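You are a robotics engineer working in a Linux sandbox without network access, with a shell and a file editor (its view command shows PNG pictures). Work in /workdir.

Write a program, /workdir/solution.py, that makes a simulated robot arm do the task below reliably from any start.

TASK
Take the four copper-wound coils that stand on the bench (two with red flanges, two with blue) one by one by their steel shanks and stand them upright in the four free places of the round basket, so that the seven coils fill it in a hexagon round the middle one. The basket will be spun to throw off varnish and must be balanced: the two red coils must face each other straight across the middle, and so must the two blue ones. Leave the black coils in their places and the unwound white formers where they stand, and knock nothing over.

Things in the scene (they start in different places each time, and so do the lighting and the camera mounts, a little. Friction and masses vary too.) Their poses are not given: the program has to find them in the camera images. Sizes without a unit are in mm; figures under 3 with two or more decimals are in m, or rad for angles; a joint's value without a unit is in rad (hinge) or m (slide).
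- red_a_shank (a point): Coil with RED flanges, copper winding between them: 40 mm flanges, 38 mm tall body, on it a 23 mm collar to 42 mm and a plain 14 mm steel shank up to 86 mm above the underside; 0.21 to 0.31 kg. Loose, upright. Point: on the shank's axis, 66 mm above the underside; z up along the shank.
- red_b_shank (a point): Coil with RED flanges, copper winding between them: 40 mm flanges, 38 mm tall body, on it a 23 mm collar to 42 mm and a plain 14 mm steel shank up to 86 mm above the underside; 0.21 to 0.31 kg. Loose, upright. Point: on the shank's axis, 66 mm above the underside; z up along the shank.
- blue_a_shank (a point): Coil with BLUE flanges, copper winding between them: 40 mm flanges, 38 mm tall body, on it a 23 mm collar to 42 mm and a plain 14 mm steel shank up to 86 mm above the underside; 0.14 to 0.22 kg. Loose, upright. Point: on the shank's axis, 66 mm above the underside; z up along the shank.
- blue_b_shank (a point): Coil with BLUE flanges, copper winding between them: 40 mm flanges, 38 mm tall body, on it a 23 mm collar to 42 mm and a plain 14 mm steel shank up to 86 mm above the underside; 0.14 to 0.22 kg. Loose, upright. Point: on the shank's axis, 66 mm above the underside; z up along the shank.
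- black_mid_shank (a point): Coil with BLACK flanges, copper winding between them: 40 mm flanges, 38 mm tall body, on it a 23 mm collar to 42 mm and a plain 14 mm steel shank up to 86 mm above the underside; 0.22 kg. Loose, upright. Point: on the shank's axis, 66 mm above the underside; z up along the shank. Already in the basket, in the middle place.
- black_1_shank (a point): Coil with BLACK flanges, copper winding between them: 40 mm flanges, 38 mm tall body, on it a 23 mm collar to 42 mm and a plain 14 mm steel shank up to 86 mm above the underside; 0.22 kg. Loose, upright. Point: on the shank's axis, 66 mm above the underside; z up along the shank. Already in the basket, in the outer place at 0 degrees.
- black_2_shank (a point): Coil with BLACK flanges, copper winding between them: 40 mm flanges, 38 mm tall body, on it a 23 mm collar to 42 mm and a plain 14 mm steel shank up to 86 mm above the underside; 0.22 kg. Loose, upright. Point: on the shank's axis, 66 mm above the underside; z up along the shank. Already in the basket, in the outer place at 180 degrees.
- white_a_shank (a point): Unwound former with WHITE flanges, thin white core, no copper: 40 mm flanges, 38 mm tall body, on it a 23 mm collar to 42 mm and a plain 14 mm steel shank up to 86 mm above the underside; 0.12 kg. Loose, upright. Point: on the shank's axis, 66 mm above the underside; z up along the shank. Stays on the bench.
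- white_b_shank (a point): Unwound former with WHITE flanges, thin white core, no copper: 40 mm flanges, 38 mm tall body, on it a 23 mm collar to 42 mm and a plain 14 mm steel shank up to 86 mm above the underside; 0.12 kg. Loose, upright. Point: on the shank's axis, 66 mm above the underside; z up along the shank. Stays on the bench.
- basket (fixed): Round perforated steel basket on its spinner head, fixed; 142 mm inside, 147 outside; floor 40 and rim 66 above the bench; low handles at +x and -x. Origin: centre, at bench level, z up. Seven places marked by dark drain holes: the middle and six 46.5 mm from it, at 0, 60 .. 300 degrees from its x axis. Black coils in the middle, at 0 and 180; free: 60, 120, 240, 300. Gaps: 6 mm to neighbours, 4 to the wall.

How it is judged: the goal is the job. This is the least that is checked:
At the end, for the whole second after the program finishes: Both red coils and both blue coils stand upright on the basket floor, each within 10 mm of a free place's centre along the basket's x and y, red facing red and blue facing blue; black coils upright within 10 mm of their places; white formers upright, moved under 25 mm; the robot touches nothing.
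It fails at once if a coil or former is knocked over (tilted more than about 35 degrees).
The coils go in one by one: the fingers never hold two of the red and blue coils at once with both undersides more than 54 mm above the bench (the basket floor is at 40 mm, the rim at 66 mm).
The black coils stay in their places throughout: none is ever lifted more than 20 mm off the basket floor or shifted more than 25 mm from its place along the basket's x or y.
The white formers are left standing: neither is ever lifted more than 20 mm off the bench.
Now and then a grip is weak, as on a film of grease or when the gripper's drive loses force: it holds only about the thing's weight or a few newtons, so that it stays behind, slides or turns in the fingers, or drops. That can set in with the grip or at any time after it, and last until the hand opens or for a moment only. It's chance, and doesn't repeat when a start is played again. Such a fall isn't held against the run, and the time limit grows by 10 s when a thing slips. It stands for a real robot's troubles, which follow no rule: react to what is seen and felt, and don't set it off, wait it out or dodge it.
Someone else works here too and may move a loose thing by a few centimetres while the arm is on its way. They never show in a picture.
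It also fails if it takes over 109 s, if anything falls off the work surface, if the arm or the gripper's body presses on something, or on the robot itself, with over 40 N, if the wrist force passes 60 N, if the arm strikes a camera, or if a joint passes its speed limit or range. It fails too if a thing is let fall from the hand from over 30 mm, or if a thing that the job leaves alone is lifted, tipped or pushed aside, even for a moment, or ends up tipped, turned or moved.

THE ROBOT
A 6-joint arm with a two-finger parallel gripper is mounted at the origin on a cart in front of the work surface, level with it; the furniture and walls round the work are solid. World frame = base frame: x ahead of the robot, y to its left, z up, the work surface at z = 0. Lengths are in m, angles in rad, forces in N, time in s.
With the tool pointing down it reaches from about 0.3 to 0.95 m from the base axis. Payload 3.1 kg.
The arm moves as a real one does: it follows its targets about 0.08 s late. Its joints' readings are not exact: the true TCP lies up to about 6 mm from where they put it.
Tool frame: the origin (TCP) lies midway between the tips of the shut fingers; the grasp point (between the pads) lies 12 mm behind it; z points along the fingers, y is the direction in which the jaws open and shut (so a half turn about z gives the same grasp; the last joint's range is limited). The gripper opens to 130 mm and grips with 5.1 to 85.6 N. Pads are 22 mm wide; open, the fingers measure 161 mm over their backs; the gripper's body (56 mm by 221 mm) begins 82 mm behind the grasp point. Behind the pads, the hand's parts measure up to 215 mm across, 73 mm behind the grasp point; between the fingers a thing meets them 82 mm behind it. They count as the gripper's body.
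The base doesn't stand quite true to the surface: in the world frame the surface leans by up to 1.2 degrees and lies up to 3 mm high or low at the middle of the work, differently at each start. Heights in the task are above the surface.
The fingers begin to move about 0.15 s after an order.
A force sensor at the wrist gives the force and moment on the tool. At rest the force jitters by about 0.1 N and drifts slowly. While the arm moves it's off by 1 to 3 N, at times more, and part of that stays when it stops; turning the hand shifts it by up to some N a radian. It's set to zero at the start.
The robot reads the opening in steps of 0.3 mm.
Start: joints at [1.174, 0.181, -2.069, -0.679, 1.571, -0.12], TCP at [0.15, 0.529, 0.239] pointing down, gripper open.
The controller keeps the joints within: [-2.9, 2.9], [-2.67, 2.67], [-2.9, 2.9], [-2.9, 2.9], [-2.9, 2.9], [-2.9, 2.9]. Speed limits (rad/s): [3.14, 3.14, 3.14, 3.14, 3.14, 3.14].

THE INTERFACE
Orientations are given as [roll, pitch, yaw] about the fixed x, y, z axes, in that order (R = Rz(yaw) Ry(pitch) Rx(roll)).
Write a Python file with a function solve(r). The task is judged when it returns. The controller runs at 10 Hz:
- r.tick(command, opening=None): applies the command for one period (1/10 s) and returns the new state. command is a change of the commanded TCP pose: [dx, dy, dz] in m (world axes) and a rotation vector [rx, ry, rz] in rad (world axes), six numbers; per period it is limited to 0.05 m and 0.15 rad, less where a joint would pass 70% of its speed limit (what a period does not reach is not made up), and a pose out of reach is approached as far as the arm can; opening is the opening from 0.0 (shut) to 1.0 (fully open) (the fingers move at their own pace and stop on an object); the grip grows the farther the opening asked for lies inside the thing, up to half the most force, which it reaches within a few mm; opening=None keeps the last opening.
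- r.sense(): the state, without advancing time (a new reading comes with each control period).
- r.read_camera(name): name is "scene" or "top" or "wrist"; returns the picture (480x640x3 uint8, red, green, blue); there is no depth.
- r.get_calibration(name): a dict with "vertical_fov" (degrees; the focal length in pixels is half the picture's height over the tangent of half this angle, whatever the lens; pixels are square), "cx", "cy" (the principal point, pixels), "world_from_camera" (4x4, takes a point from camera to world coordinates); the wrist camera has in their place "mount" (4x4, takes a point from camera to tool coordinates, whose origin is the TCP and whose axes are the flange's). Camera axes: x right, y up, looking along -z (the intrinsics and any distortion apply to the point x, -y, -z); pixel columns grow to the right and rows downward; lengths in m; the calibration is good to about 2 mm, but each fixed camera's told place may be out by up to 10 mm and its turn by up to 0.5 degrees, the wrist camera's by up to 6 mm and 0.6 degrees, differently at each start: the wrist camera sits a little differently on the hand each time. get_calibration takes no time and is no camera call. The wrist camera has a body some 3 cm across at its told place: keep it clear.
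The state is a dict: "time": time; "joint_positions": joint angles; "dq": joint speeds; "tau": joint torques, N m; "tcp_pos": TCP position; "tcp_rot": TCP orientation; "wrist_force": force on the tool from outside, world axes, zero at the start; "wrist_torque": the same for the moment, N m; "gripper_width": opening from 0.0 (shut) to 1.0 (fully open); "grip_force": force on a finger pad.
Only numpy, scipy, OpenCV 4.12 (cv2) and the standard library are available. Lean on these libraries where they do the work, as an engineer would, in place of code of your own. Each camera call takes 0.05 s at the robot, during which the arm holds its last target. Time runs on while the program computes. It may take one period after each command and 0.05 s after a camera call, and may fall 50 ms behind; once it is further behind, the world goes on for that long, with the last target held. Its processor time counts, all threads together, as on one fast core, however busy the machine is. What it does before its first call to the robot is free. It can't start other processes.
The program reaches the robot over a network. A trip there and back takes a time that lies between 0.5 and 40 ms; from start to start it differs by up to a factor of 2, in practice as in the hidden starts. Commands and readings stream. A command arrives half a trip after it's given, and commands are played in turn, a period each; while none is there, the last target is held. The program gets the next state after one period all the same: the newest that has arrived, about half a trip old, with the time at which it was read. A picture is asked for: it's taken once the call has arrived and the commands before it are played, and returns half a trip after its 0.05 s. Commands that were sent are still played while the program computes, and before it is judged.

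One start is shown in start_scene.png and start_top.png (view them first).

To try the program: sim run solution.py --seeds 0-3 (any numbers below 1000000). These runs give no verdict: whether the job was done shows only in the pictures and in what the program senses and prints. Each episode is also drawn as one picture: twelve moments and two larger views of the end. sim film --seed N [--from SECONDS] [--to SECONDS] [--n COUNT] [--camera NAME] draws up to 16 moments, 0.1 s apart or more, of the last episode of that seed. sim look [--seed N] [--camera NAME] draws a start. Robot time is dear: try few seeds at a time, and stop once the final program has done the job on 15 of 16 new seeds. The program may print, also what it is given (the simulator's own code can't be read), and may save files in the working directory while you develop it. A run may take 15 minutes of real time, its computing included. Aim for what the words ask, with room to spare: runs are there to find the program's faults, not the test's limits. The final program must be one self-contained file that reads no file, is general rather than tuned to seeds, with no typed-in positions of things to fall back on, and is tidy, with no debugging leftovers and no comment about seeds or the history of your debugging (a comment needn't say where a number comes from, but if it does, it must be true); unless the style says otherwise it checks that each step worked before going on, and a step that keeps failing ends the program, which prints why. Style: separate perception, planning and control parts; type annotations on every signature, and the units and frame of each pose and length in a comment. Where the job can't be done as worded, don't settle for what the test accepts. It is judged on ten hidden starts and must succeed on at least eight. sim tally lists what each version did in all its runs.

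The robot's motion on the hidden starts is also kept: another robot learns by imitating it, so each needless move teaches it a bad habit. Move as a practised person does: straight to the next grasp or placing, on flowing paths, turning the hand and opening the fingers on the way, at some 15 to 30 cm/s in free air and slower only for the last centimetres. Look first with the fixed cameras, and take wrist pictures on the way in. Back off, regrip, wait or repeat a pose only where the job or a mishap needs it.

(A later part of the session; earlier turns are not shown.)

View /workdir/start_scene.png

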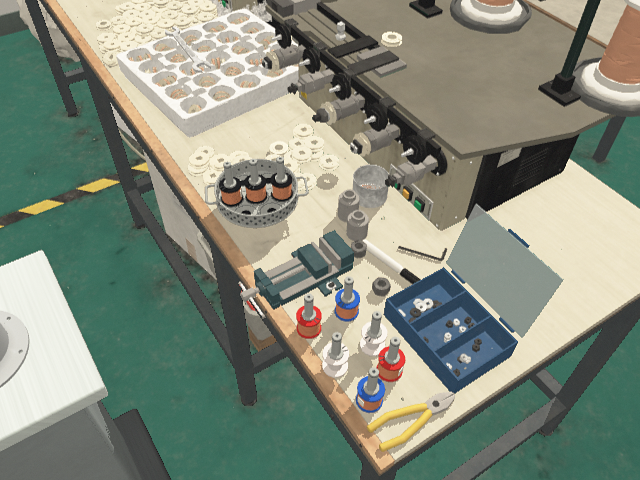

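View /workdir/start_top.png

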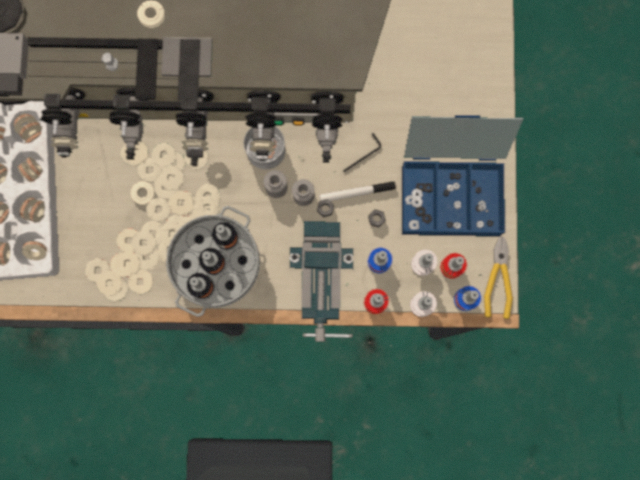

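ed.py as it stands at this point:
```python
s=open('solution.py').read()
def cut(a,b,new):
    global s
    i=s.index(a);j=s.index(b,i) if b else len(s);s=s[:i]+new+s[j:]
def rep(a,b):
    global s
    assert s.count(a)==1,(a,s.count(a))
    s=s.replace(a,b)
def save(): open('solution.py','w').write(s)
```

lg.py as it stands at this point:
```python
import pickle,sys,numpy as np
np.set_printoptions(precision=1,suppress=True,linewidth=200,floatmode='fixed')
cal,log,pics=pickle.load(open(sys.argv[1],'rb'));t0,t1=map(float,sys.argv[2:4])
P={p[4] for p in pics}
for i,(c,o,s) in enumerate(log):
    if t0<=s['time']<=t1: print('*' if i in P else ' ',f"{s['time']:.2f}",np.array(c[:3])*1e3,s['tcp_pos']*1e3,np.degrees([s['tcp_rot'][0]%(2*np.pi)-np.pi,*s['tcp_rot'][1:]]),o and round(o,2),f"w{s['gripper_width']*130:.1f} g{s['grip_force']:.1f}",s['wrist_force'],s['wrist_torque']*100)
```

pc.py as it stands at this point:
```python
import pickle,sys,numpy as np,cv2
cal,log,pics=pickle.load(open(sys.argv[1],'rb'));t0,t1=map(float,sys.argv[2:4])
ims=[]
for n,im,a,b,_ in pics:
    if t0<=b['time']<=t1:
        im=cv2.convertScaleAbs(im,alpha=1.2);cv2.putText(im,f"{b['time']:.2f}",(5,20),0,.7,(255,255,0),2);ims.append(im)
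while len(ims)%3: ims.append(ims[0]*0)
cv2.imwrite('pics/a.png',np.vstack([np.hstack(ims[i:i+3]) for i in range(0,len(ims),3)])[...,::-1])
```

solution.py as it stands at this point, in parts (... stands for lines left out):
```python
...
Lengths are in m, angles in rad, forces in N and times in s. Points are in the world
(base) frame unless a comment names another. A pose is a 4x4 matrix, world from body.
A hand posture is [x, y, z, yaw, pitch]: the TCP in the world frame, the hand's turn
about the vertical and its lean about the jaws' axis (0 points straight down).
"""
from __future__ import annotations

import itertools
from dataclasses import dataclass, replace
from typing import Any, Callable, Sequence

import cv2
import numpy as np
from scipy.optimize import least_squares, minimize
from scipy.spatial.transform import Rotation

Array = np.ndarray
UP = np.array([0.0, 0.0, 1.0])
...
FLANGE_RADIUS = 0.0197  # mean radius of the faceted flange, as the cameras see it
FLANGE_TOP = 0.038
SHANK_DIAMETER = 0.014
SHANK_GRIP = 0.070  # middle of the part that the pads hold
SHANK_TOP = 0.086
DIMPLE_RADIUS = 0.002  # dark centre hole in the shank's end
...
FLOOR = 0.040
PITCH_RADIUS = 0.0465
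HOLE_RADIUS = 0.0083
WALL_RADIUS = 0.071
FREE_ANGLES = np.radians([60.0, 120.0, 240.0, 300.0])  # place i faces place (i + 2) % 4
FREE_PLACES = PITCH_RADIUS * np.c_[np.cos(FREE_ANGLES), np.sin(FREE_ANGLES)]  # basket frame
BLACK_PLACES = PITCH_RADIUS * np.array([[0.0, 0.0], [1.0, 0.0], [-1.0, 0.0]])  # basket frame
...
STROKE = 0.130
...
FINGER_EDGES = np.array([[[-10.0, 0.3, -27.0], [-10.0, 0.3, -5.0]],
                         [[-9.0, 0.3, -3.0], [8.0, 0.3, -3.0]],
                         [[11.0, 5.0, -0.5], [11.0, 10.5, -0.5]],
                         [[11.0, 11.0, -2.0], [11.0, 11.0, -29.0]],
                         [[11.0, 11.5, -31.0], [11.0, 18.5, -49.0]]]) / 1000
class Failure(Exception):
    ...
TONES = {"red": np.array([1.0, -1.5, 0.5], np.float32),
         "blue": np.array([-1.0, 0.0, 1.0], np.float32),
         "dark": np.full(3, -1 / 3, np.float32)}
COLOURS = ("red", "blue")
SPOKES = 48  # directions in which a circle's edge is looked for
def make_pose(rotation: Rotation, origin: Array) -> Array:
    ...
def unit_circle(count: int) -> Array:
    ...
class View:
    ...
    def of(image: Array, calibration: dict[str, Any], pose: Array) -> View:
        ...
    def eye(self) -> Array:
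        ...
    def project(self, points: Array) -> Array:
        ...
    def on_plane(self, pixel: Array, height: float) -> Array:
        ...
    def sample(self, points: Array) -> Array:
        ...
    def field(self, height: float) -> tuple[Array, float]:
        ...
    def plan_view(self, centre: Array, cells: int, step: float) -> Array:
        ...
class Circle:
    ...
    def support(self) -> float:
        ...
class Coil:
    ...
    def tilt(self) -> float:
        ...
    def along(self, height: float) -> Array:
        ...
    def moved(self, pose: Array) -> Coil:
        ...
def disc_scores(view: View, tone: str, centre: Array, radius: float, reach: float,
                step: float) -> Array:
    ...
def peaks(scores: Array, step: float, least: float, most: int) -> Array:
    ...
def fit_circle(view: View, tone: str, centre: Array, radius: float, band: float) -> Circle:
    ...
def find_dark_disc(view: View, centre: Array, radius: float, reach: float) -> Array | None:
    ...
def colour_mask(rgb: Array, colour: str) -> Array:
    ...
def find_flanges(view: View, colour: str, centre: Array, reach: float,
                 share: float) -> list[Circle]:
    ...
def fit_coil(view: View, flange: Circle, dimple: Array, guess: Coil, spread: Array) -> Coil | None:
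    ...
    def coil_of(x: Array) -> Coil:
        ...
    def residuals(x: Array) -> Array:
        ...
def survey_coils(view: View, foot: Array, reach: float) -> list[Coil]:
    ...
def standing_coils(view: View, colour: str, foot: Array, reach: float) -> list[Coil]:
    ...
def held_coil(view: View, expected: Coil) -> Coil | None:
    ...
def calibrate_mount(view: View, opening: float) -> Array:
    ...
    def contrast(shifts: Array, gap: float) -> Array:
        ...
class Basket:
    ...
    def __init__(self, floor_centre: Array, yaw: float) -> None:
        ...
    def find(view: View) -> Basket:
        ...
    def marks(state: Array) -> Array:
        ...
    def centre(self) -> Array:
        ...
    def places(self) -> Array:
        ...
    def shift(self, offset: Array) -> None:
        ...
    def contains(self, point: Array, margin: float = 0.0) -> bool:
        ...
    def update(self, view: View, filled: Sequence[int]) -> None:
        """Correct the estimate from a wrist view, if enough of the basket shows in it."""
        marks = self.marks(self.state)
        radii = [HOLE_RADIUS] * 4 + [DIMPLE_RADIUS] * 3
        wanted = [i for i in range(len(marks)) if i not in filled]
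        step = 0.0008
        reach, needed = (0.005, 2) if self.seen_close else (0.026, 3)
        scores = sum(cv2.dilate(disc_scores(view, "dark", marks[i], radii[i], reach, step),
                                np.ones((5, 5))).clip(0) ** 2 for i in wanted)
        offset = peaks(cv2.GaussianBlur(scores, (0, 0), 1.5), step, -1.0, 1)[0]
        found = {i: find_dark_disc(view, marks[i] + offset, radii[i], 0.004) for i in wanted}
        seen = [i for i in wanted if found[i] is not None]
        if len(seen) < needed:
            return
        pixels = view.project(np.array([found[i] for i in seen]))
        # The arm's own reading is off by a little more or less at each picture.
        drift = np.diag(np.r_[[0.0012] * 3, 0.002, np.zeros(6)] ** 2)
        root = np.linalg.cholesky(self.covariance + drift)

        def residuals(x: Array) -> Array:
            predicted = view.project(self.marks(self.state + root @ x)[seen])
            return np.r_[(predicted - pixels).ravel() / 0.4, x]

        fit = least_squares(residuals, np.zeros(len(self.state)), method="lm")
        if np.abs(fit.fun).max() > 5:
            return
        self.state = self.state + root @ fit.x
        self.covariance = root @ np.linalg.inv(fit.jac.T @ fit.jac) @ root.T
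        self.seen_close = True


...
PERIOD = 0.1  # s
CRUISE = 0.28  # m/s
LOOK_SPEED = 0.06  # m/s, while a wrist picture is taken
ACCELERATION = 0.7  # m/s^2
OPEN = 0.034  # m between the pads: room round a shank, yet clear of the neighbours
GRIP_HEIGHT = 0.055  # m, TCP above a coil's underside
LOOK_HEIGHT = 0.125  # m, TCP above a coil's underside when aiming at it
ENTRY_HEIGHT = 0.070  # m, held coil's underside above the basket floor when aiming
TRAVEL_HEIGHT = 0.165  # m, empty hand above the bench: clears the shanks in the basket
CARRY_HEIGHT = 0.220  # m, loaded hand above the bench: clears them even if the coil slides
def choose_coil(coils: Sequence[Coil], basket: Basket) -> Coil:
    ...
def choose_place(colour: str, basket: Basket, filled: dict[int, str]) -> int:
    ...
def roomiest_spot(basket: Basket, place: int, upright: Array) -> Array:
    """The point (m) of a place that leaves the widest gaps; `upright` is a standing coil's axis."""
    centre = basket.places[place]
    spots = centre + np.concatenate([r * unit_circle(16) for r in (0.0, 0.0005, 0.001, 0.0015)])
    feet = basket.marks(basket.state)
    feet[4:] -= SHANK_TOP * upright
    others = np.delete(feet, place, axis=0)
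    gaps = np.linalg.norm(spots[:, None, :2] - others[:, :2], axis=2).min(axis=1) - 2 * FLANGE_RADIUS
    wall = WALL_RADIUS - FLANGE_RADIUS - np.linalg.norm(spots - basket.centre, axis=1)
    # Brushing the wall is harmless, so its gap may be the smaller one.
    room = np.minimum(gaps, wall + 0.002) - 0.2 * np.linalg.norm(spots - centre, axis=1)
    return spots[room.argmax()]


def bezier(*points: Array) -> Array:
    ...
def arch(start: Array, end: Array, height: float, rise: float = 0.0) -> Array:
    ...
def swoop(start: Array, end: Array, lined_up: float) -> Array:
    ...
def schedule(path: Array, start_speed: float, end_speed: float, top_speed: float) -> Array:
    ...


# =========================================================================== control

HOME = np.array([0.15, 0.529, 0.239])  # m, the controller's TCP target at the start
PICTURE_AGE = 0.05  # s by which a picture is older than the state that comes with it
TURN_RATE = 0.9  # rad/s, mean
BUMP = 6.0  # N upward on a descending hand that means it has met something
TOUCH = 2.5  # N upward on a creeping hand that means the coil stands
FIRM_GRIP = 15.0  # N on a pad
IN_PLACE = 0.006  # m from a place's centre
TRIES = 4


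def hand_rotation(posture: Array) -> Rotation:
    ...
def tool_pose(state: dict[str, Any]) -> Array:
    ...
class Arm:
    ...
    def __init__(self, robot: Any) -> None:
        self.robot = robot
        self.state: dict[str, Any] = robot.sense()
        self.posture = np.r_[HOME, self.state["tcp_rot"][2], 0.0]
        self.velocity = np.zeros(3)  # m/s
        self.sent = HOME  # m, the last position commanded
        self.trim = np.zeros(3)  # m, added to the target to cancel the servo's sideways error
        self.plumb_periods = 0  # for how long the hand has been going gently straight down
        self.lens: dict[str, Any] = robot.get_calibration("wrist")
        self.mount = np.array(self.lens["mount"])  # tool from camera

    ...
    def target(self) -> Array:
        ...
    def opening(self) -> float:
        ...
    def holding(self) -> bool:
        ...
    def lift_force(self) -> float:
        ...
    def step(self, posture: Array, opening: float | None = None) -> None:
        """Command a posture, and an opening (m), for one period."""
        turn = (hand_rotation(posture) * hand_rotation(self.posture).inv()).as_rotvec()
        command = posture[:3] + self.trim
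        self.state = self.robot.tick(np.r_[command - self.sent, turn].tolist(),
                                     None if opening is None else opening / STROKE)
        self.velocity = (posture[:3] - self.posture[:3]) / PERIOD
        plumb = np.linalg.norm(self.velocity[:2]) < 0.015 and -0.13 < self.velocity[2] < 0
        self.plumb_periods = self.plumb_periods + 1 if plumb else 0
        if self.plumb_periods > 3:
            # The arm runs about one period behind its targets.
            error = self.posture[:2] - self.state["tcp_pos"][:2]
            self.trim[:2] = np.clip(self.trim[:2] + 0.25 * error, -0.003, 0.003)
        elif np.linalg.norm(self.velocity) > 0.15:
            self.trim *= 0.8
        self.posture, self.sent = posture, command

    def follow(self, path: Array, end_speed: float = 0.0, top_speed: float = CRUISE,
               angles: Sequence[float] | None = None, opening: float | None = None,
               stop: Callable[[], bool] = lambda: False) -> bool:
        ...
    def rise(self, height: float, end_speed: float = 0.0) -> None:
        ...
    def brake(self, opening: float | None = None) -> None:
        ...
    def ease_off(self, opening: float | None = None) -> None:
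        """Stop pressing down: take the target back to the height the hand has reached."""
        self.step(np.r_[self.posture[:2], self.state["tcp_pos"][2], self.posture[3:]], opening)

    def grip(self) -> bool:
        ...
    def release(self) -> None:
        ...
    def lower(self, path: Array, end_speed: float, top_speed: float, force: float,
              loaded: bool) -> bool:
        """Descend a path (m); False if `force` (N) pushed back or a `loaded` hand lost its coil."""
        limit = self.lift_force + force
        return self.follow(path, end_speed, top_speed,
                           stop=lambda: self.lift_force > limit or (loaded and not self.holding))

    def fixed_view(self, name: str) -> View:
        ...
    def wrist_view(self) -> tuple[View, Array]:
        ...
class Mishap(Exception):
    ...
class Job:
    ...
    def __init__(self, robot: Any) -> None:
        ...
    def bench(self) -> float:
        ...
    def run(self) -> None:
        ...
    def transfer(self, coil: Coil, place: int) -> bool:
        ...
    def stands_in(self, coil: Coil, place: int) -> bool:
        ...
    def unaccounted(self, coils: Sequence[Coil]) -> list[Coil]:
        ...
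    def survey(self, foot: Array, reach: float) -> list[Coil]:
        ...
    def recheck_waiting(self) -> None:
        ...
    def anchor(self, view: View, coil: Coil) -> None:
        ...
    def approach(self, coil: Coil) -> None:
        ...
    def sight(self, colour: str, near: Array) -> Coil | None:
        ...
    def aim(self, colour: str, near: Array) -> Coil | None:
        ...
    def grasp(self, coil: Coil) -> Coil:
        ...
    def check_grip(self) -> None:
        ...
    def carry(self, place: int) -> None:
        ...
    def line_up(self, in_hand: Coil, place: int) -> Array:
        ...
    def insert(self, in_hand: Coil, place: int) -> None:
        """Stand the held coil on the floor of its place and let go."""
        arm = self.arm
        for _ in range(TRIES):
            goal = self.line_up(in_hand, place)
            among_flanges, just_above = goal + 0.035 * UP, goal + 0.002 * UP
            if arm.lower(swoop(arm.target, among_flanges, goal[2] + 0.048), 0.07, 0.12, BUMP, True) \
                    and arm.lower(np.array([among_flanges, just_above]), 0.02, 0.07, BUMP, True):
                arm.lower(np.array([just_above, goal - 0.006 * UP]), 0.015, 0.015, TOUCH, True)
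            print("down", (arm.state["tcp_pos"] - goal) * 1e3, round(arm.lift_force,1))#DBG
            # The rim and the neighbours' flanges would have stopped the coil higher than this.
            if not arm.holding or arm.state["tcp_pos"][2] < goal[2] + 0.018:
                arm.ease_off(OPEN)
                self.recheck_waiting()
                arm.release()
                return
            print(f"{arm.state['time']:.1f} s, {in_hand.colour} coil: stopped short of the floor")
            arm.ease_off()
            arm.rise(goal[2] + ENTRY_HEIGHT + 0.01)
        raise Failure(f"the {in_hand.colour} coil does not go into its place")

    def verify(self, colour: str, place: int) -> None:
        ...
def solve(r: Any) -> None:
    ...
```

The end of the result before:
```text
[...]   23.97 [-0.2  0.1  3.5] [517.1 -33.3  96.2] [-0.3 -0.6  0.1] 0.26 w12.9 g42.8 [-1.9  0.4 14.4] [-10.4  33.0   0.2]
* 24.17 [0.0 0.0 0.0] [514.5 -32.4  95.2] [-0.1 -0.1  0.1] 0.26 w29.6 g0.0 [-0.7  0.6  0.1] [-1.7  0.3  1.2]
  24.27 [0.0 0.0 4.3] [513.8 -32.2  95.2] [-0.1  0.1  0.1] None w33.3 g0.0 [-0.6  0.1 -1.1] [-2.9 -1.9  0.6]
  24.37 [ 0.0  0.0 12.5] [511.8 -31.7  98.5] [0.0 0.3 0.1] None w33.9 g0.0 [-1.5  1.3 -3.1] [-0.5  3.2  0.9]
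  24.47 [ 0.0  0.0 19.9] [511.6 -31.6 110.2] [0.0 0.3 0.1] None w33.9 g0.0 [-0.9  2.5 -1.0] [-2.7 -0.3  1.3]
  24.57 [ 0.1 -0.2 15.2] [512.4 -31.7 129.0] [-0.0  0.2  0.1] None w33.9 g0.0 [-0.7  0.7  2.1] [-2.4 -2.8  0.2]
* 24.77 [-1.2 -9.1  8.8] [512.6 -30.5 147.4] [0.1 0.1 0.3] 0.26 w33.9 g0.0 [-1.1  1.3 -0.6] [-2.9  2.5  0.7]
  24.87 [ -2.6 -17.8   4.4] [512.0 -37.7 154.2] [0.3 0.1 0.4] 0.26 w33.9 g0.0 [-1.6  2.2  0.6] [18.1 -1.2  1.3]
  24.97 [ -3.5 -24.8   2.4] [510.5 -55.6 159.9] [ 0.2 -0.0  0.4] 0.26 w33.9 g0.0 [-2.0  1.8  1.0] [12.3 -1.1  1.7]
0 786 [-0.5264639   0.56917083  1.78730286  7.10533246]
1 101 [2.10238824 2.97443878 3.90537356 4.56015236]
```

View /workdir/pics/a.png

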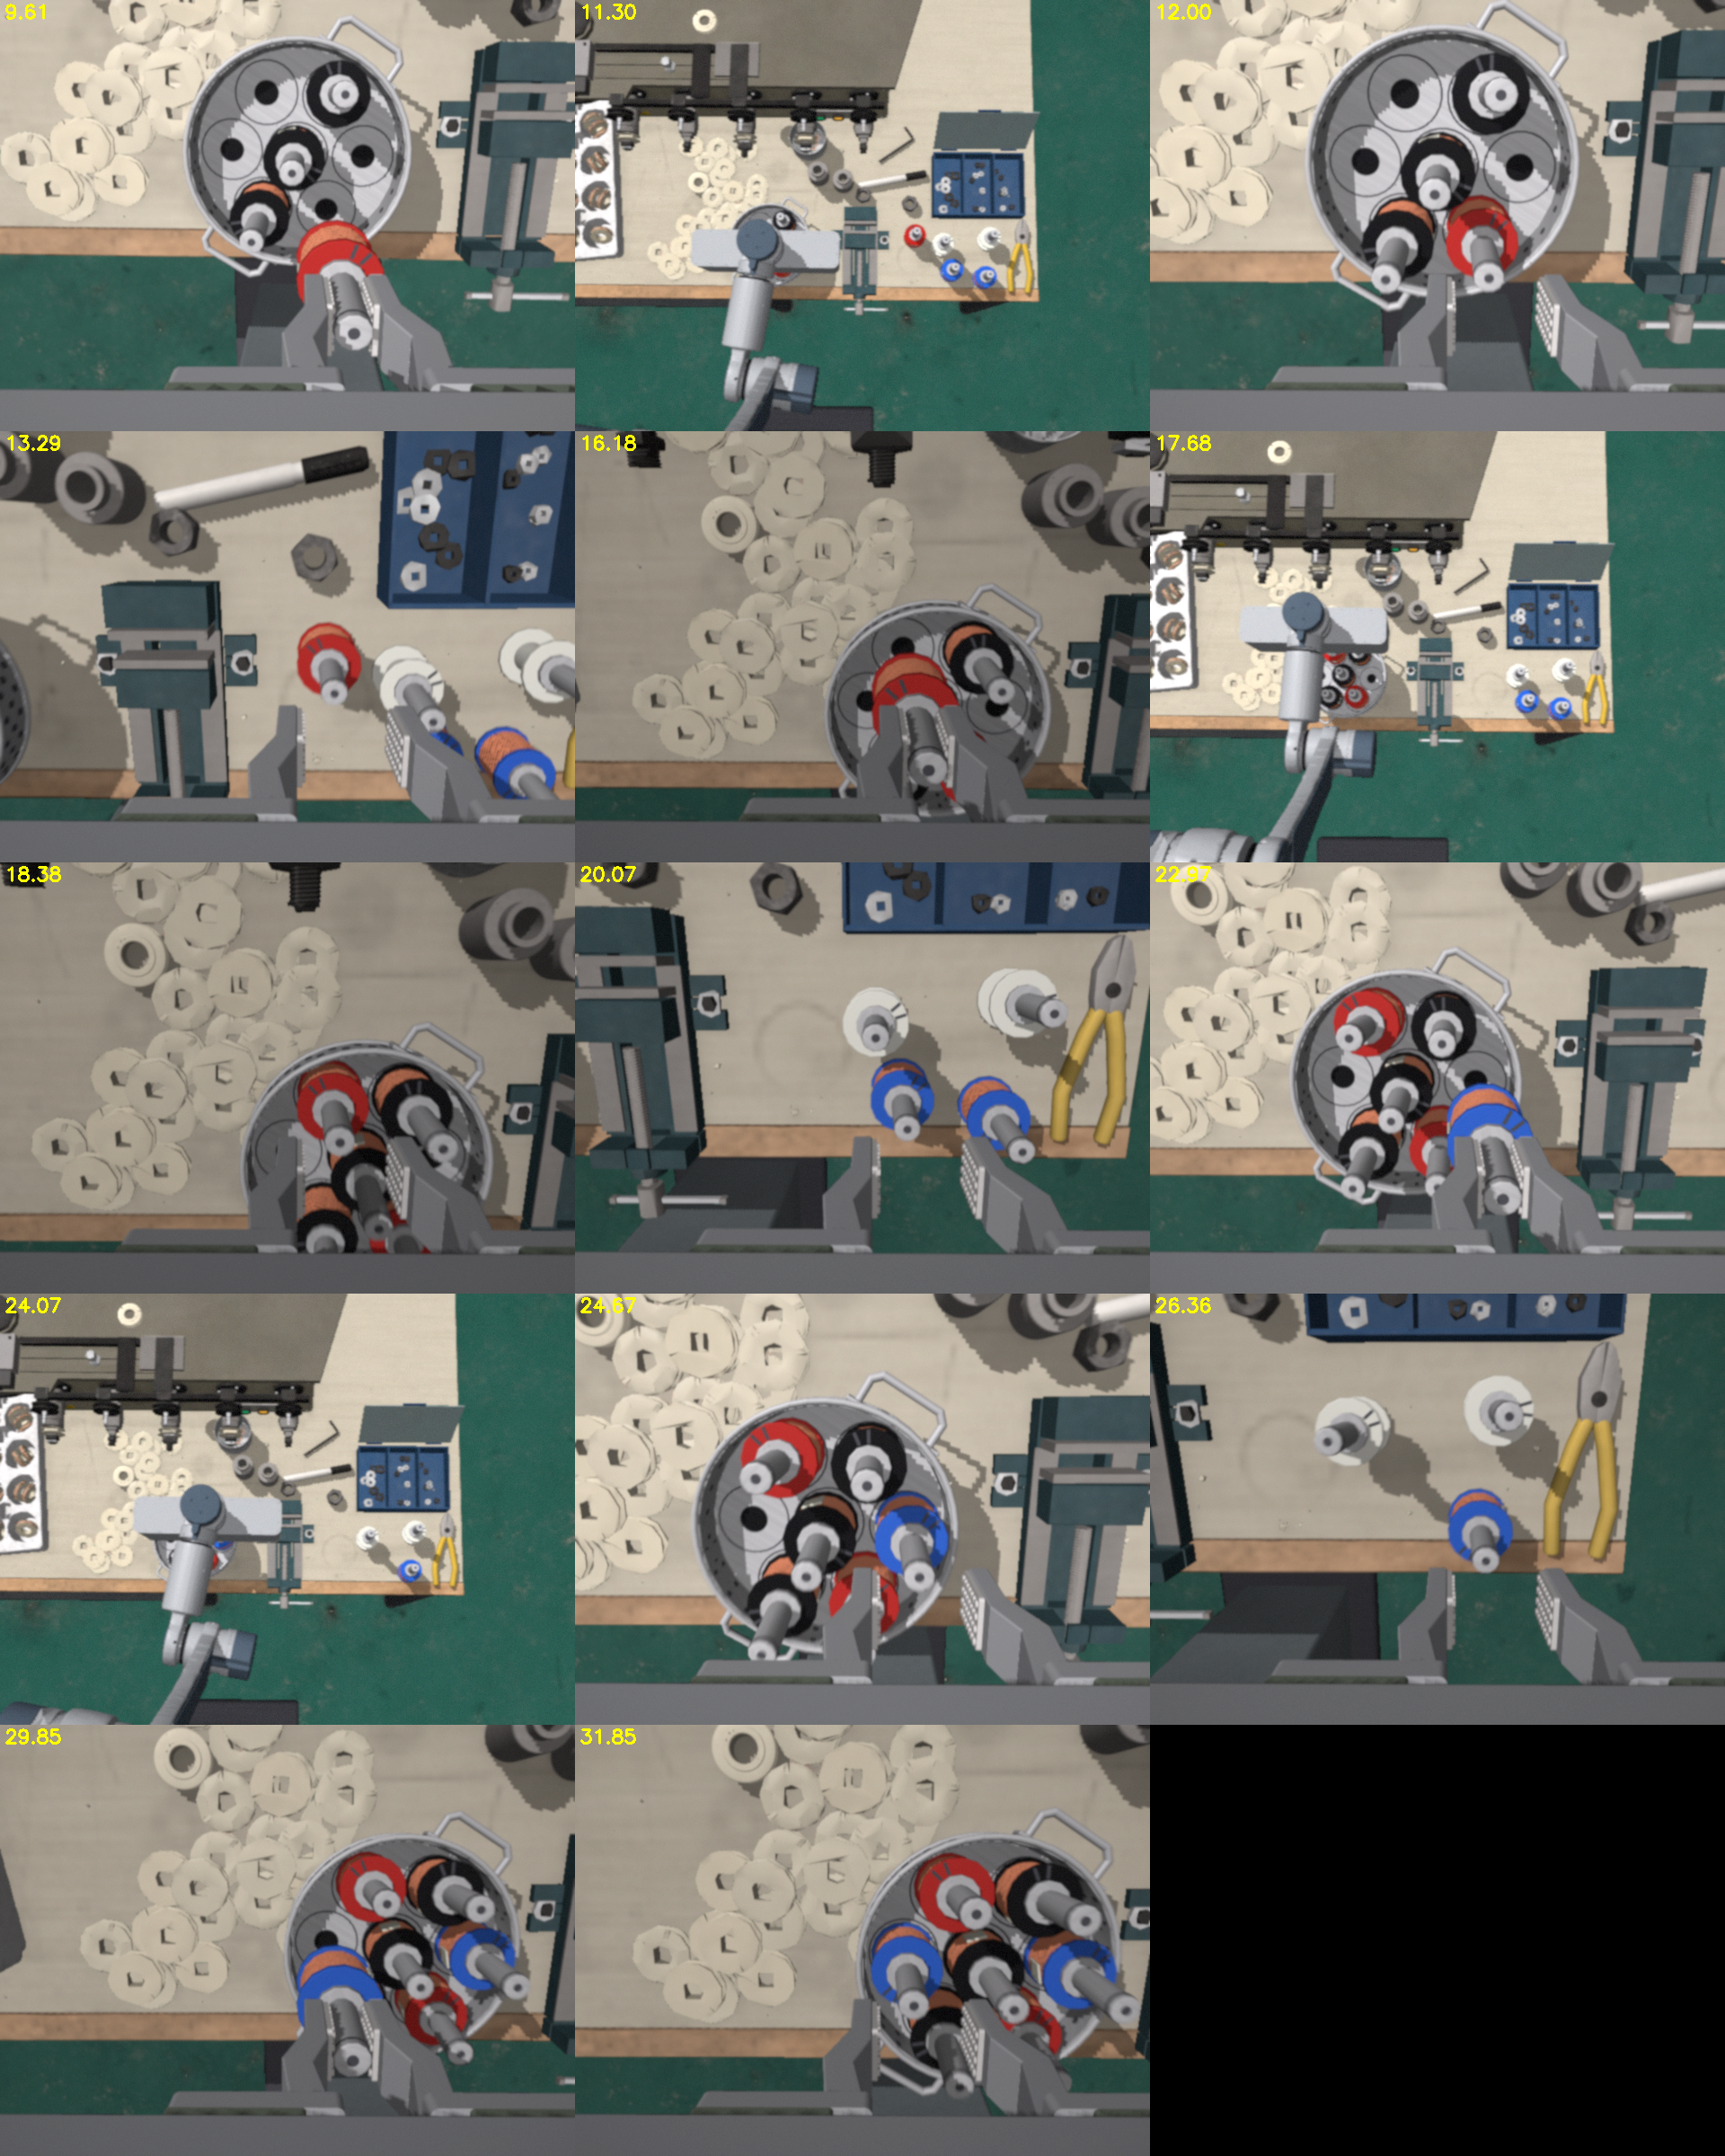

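```bash
cd /workdir; python3 - <<'E'
from ed import *
rep("import itertools\n","import itertools\nfrom collections import deque\n")
rep("        self.plumb_periods = 0 ","        self.recent_forces: deque[float] = deque([0.0], maxlen=7)  # N, upward\n        self.plumb_periods = 0 ")
rep("        self.velocity = (posture[:3]","        self.recent_forces.append(self.lift_force)\n        self.velocity = (posture[:3]")
rep("limit = self.lift_force + force","limit = np.median(self.recent_forces) + force")
rep("BUMP = 6.0","BUMP = 7.0")
rep("TOUCH = 2.5","TOUCH = 2.0")
rep("0.02, 0.07, BUMP","0.012, 0.07, BUMP")
rep("0.015, 0.015, TOUCH","0.011, 0.011, TOUCH")
rep('''        self.step(np.r_[self.posture[:2], self.state["tcp_pos"][2], self.posture[3:]], opening)''','''        height = self.state["tcp_pos"][2] + 0.0005
        self.step(np.r_[self.posture[:2], height, self.posture[3:]], opening)
        self.velocity = np.zeros(3)''')
cut("        drift = np.diag","        self.seen_close = True",'''        drift = np.diag(np.r_[0.0012, 0.0012, 0.0004, 0.002, np.zeros(6)] ** 2)
        root = np.linalg.cholesky(self.covariance + drift)

        def residuals(x: Array) -> Array:
            """The last unknown is how far the sinking or rising camera was from its told height."""
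            points = self.marks(self.state + root @ x[:-1])[seen] + 0.0015 * x[-1] * UP
            return np.r_[(view.project(points) - pixels).ravel() / 0.4, x]

        fit = least_squares(residuals, np.zeros(len(self.state) + 1), method="lm")
        if np.abs(fit.fun).max() > 5:
            return
        self.state = self.state + root @ fit.x[:-1]
        self.covariance = root @ np.linalg.inv(fit.jac.T @ fit.jac)[:-1, :-1] @ root.T
''')
rep('''    return spots[room.argmax()]''','''    spot = spots[room.argmax()]
    return spot - (spot - basket.centre) @ upright * UP''')
rep("return spot - (spot - basket.centre) @ upright * UP","return spot - ((spot - basket.centre) @ upright) * UP")
save()
E
cat > inj.txt <<'E'

_tick=_Rec.tick
def _ft(s,c,o=None):
    c=list(c); d=s.__dict__; d.setdefault('n',0); d.setdefault('shut',False); d.setdefault('debt',0.); d.setdefault('pitch',0.); d.setdefault('k',0); d.setdefault('f',None)
    if o is not None:
        if o==0 and not s.shut: s.n+=1; s.k=0; s.f=FAULTS.get(s.n)
        s.shut=o==0
    Z=[0]*6; z=s.r.sense()['tcp_pos']
    if s.shut and o is None:
        s.k+=1
        if s.k==1: s.z0=z[2]
        if s.f=='stay':
            if s.k==1:
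                for i in range(3): s.r.tick(Z,.125)
            if s.k==4: o=0.
        if s.f and s.f[0]=='regrip' and s.k==1:
            for i in range(3): s.r.tick(Z,.25)
            for i in range(4): s.r.tick([0,0,s.f[1]/4,0,s.f[2]/4,0],.25)
            for i in range(5): s.r.tick(Z,0.)
            s.debt=s.f[1]; s.pitch=s.f[2]
        if s.debt>0 and c[2]>0:
            t=min(s.debt,c[2]); c[2]-=t; s.debt-=t
        if s.pitch and s.k in(8,9,10): c[4]-=s.pitch/3
        if s.f=='basket' and s.k>20 and z[2]<s.z0+.04+.045: o=.14; s.f='shut'; s.k=0
        elif s.f=='shut' and s.k==3: o=0.
        if s.f and s.f[0]=='drop' and s.k==s.f[1]: o=.16; s.f='shut'; s.k=0
    return _tick(s,c,o)
_Rec.tick=_ft
E
(cat solution.py rec.txt inj.txt; echo "FAULTS={1:'stay',3:('regrip',.016,0),4:('regrip',.004,.17),5:'basket'}") > dev.py; sim run dev.py --seeds 20
(cat solution.py rec.txt inj.txt; echo "FAULTS={1:('regrip',.023,0),2:('regrip',.010,-.14),3:('drop',4),5:('drop',9)}") > dev.py; sim run dev.py --seeds 21
```

```text
seed 20: ran (36.21 s, 0.13 s of it while the program computed)
  peaks (forces smoothed over 0.04 s; joint_speed as a share of its limit): {'wrist_N': 11.83, 'joint_speed': 0.64}; upsets: ['red_a was moved 26 mm at 3.1 s']
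  printed:
    aim 3.99 True [-20.3  21.7   0. ] [0. 0.]
    aim 4.48 False [ 3.  -0.7  4.8] [-0.8  0.7]
    grip 13.5 16.8 [ 0.2 -0.6 -0.2]
    6.5 s, red coil: it slipped out of the fingers
    aim 6.58 False [ 0.8 -7.8 -2.4] [-0.7  0.7]
    aim 7.28 False [0.9 0.8 0.7] [-0.9  0.6]
    grip 13.5 18.4 [ 0.4 -0.7 -0. ]
    entry 10.07 [ 2.5  3.5 -3.8] [1.4 0.3 0.2] [-1.8 -0.7] [   0.8    2.3 -107.9] [ 0.  -0.5 -0.8]
    down [ 0.9  1.2 -0.8] 5.8
    placed [(False, array([-0.5, -0.6, -1.6]), array([-1. ,  0.7]))]
    aim 14.05 False [-3.3 -0.5  4.9] [-1.   0.8]
    grip 13.5 19.6 [ 0.5 -0.1 -0.1]
    16.9 s, blue coil: it slipped out of the fingers
    aim 16.95 False [0.7 0.1 3.3] [-1.   0.7]
    grip 13.5 17.5 [ 0.3 -0.6 -0.1]
    entry 21.25 [-1.4 -0.9  0. ] [13.  -0.4  1.5] [-12.1   0.3] [-16.9  -0.5 -80.7] [ 0.7 -0.7  0.1]
    entry 21.64 [ 0.2  0.3 -0.1] [13.3 -0.5 -1.1] [-3.9  0.4] [ -3.5   2.5 -60.1] [ 0.7 -0.7  0.1]
    entry 21.83 [1.  0.1 0. ] [13.6 -0.7 -1.7] [-0.5  0.4] [ -0.3   2.  -60.4] [ 0.7 -0.7  0.1]
    down [ 1.3 -0.1  0.6] 9.7
    placed [(False, array([ 3.9, -0.9,  3.4]), array([-1. ,  0.5]))]
    aim 25.32 False [-4.5  1.1  4.1] [-0.9  0.7]
    grip 13.5 19.8 [ 0.4 -0.4  0.1]
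    entry 28.82 [ 0.2 -1.   0.3] [ 1.4 -0.3  0.2] [-11.2  -0.3] [-10.7  -2.2 -77.7] [ 0.2 -0.5 -0.2]
    entry 29.11 [ 0.1  0.5 -0.1] [ 1.3 -0.4  0. ] [-4.5  0.1] [-11.2   1.7 -58.9] [ 0.2 -0.5 -0.2]
    entry 29.3 [ 0.9 -0.4 -0.1] [ 1.3 -0.3 -0.1] [0.5 0.1] [ -7.7   1.9 -57.6] [ 0.2 -0.5 -0.2]
    down [ 0.5  0.2 13.7] 0.3
    placed [(False, array([-4.7, -4.9,  2.4]), array([-1.2,  0.5]))]
    30.8 s, blue coil: it is not standing in its place
    aim 31.09 False [-17.9  -5.8   1. ] [-1.   0.5]
    aim 31.48 False [-1.6 -0.5 -0.9] [-0.8  0.7]
    grip 13.5 19.1 [2.3 0.7 0.5]
    entry 33.58 [-0.5  0.5 -0. ] [ 1.4 -0.7 -3.1] [-11.2   0. ] [-10.6   1.4 -73.1] [ 0.2 -0.5 -0.2]
    entry blind None
    entry blind None
    entry blind None
    Stopped: the blue coil cannot be lined up with its place
    d/r_25634082.pkl
seed 20 drawn, picture: /workdir/pics/film_20_20.png
1 run
seed 21: ran (34.33 s, 0.16 s of it while the program computed)
  peaks (forces smoothed over 0.04 s; joint_speed as a share of its limit): {'wrist_N': 8.31, 'joint_speed': 0.43}
  printed:
    aim 3.91 False [ -8.2 -13.9   3.3] [0.  0.7]
    aim 4.3 False [1.4 1.9 1. ] [-0.   0.8]
    grip 13.5 21.4 [ 0.4 -0.7 -0.1]
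    entry 8.09 [ 1.  -2.2 -2.6] [ -0.4  -0.5 -23.5] [-0.4  0.1] [  0.1  -2.6 -85.7] [ 0.  -0.5  0.3]
    down [ 1.  -0.  -1.9] 5.5
    placed [(False, array([ 1.7, -2.4,  0.3]), array([0.1, 0.9]))]
    aim 11.38 False [-0.2  1.9  3.2] [0.3 1. ]
    grip 13.5 17.1 [ 0.4 -0.4  0.1]
    entry 15.67 [ 0.9 -1.2  0.7] [-9.3 -1.2 -9.1] [8.3 0.6] [ 12.3  -1.6 -66. ] [ 0.4  0.9 -0.7]
    entry 15.96 [-0.8  0.3  0.4] [ -8.5  -1.3 -11. ] [2.6 1. ] [  1.4   1.5 -57.7] [ 0.4  0.9 -0.7]
    down [ 0.4  0.7 -3.6] 1.7
    placed [(False, array([ 0.9,  1.2, -3.7]), array([0.2, 1.1]))]
    aim 19.74 False [-2.2  2.1  0.4] [0.2 1.1]
    grip 13.5 17.5 [ 0.5 -0.3 -0.1]
    21.5 s, red coil: it slipped out of the fingers
    aim 26.82 False [-2.5  2.9  1.7] [0.2 1.1]
    grip 13.5 17.4 [ 0.5 -0.3 -0.1]
    entry 30.31 [1.  0.4 0.3] [ 0.2 -0.3 -0.1] [ 7.9 -0. ] [ 10.   -2.  -78.1] [ 0.4  0.4 -0.9]
    entry 30.6 [0.3 0.  0.2] [ 0.2 -0.4 -0. ] [2.9 0.3] [  9.1   0.2 -59.8] [-0.4  0.4 -0.9]
    down [ 0.9  0.4 -2.1] 3.5
    placed [(False, array([-5.7, -0.3, -3.5]), array([0.1, 0.8]))]
    Stopped: fallen over or out of sight: red coil
    d/r_25702569.pkl
seed 21 drawn, picture: /workdir/pics/film_21_21.png
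1 run
```

```bash
cd /workdir; python3 lg.py d/r_25634082.pkl 14.5 17.2; python3 lg.py d/r_25702569.pkl 20.4 22.2; python3 pc.py d/r_25702569.pkl 15 27
```

View /workdir/pics/a.png

```text
  14.55 [ 0.0  0.0 -9.8] [ 526.7 -308.9   77.1] [-0.1  0.0  0.2] None w33.9 g0.0 [ 1.8 -0.7 -1.3] [-2.8 -0.4  4.8]
  14.65 [ 0.0  0.0 -3.3] [ 526.5 -308.6   67.0] [-0.0  0.1  0.2] None w33.9 g0.0 [ 1.5 -1.6 -1.4] [-5.3 -3.7  3.7]
  14.75 [0.0 0.0 0.0] [ 526.5 -308.5   62.7] [-0.0  0.0  0.2] 0.0 w33.9 g0.0 [ 2.5 -0.6 -0.6] [-4.3 -1.4  4.4]
  14.85 [0.0 0.0 0.0] [ 526.7 -308.7   62.5] [-0.1 -0.0  0.2] 0.0 w33.6 g0.0 [ 1.7 -0.8  0.5] [-2.2 -2.7  4.9]
  14.95 [0.0 0.0 0.0] [ 526.6 -308.7   62.4] [-0.1 -0.0  0.1] 0.0 w13.5 g19.6 [ 2.8  0.3 -0.0] [-23.6 -13.4   5.2]
  16.25 [0.0 0.0 0.0] [ 526.2 -308.4   77.8] [0.0 0.0 0.1] None w13.8 g4.9 [ 1.9 -0.6 -0.4] [-3.0  1.2  6.1]
  16.35 [0.0 0.0 0.0] [ 526.2 -308.4   77.8] [0.0 0.0 0.1] None w13.8 g4.8 [ 1.9 -0.7 -0.2] [-1.1 -0.6  4.1]
  16.45 [ 0.0  0.0 15.7] [ 525.6 -308.0   78.5] [0.1 0.2 0.1] None w13.8 g4.8 [ 1.6 -1.3 -3.4] [-13.5  -2.3   5.0]
  16.55 [ 0.0 -0.0 24.7] [ 525.6 -307.8   92.1] [0.2 0.2 0.1] None w9.5 g0.0 [ 2.8 -1.5 -1.4] [-3.1 -2.8  4.4]
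  16.65 [ 0.0 -0.0 14.8] [ 526.7 -308.7  115.6] [-0.0 -0.0  0.1] 0.26 w1.1 g0.0 [3.0 0.7 1.9] [-5.8 -3.1  3.6]
  16.75 [0.0 0.0 6.2] [ 527.2 -309.0  132.4] [-0.1 -0.2  0.1] 0.26 w0.9 g0.0 [1.0 0.1 1.9] [-2.5 -1.5  3.6]
  16.85 [0.0 0.0 0.0] [ 526.9 -308.8  139.2] [-0.1 -0.1  0.1] 0.26 w21.2 g0.0 [ 1.9 -1.1  1.1] [-0.8 -0.3  3.3]
* 17.05 [-0.0  0.0 -3.2] [ 526.3 -308.4  139.4] [0.0 0.0 0.1] None w33.9 g0.0 [ 1.7 -0.7  0.0] [-2.3 -4.2  4.5]
  17.15 [-0.1  0.2 -9.6] [ 527.4 -309.3  138.0] [-0.1 -0.2  0.1] None w33.9 g0.0 [ 1.4 -0.2  2.1] [-5.0 -4.4  3.4]
  20.44 [0.0 0.0 0.0] [ 536.8 -312.7   59.3] [0.0 0.0 0.0] 0.0 w33.9 g0.0 [ 0.2 -0.8 -0.4] [0.3 0.5 2.0]
  20.54 [0.0 0.0 0.0] [ 537.1 -312.6   59.0] [-0.0 -0.0  0.0] 0.0 w33.6 g0.0 [ 0.3 -0.8  0.3] [-1.3 -0.6  1.2]
  20.64 [0.0 0.0 0.0] [ 537.2 -312.3   58.9] [-0.0 -0.1  0.0] 0.0 w13.5 g17.5 [ 2.4  0.7 -1.1] [-23.0 -23.0   2.5]
  20.74 [0.0 0.0 3.5] [ 537.2 -312.3   58.9] [-0.1 -0.0  0.0] None w12.9 g42.8 [ 0.3 -1.2 -0.1] [-18.0  -1.4   1.6]
  20.84 [ 0.0  0.0 10.2] [ 536.0 -311.3   60.1] [0.1 0.2 0.0] None w12.9 g42.8 [ 0.2 -0.5 -4.6] [0.2 1.5 1.9]
  20.94 [ 0.0  0.0 16.9] [ 534.6 -310.3   68.6] [0.2 0.4 0.0] None w12.9 g42.8 [ 1.0 -1.3 -4.7] [1.6 3.8 1.3]
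  21.04 [ 0.0  0.0 23.7] [ 534.8 -310.4   85.2] [0.2 0.3 0.0] 0.16 w12.9 g42.8 [ 0.3  0.7 -4.2] [-1.5 -1.3  1.7]
  21.14 [ 0.0  0.2 27.5] [ 535.1 -310.5  108.2] [0.2 0.3 0.0] None w13.5 g9.7 [ 2.1  0.1 -3.2] [-3.1 -1.8  1.5]
  21.24 [ 0.1  3.9 27.2] [ 536.1 -310.9  136.3] [ 0.1  0.1 -0.0] None w19.8 g0.0 [ 1.2 -2.1  1.7] [-7.8 -0.0  0.5]
  21.34 [ 0.1  2.4 16.3] [ 536.8 -308.0  163.4] [-0.0 -0.0  0.0] 0.26 w20.7 g0.0 [-1.1 -1.4  2.4] [ 1.1 -0.1  2.7]
  21.44 [0.0 1.0 6.8] [ 537.3 -305.4  181.4] [-0.1 -0.1  0.1] 0.26 w21.2 g0.0 [-0.9  0.7  2.3] [1.9 1.7 0.6]
  21.54 [0.0 0.0 0.0] [ 537.1 -304.0  189.0] [-0.0 -0.0  0.1] 0.26 w31.9 g0.0 [-0.6 -0.4  1.0] [1.4 1.5 1.0]
* 21.73 [-0.6  0.0  3.7] [ 536.6 -303.7  189.8] [0.1 0.1 0.0] None w33.9 g0.0 [ 0.3  0.2 -0.0] [ 1.3 -4.1  0.6]
  21.83 [-7.9 -0.0  6.9] [ 536.0 -303.1  193.2] [0.2 0.1 0.0] None w33.9 g0.0 [-0.0  0.3 -1.6] [ 1.5 -4.0  0.0]
  21.93 [-16.4   0.0   1.5] [ 531.8 -302.8  202.0] [ 0.0 -0.4  0.2] None w33.9 g0.0 [ 2.2 -1.9  1.3] [ -8.7 -16.6   3.2]
  22.03 [-11.2   0.0   0.0] [ 515.6 -303.1  203.6] [ 0.1 -0.1  0.1] None w33.9 g0.0 [-1.2  0.6  0.2] [7.7 7.7 1.0]
  22.13 [-3.8  0.0  0.0] [ 502.6 -305.0  203.6] [-0.1  0.1 -0.0] None w33.9 g0.0 [-1.6 -1.3  0.5] [7.2 7.5 0.2]
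```

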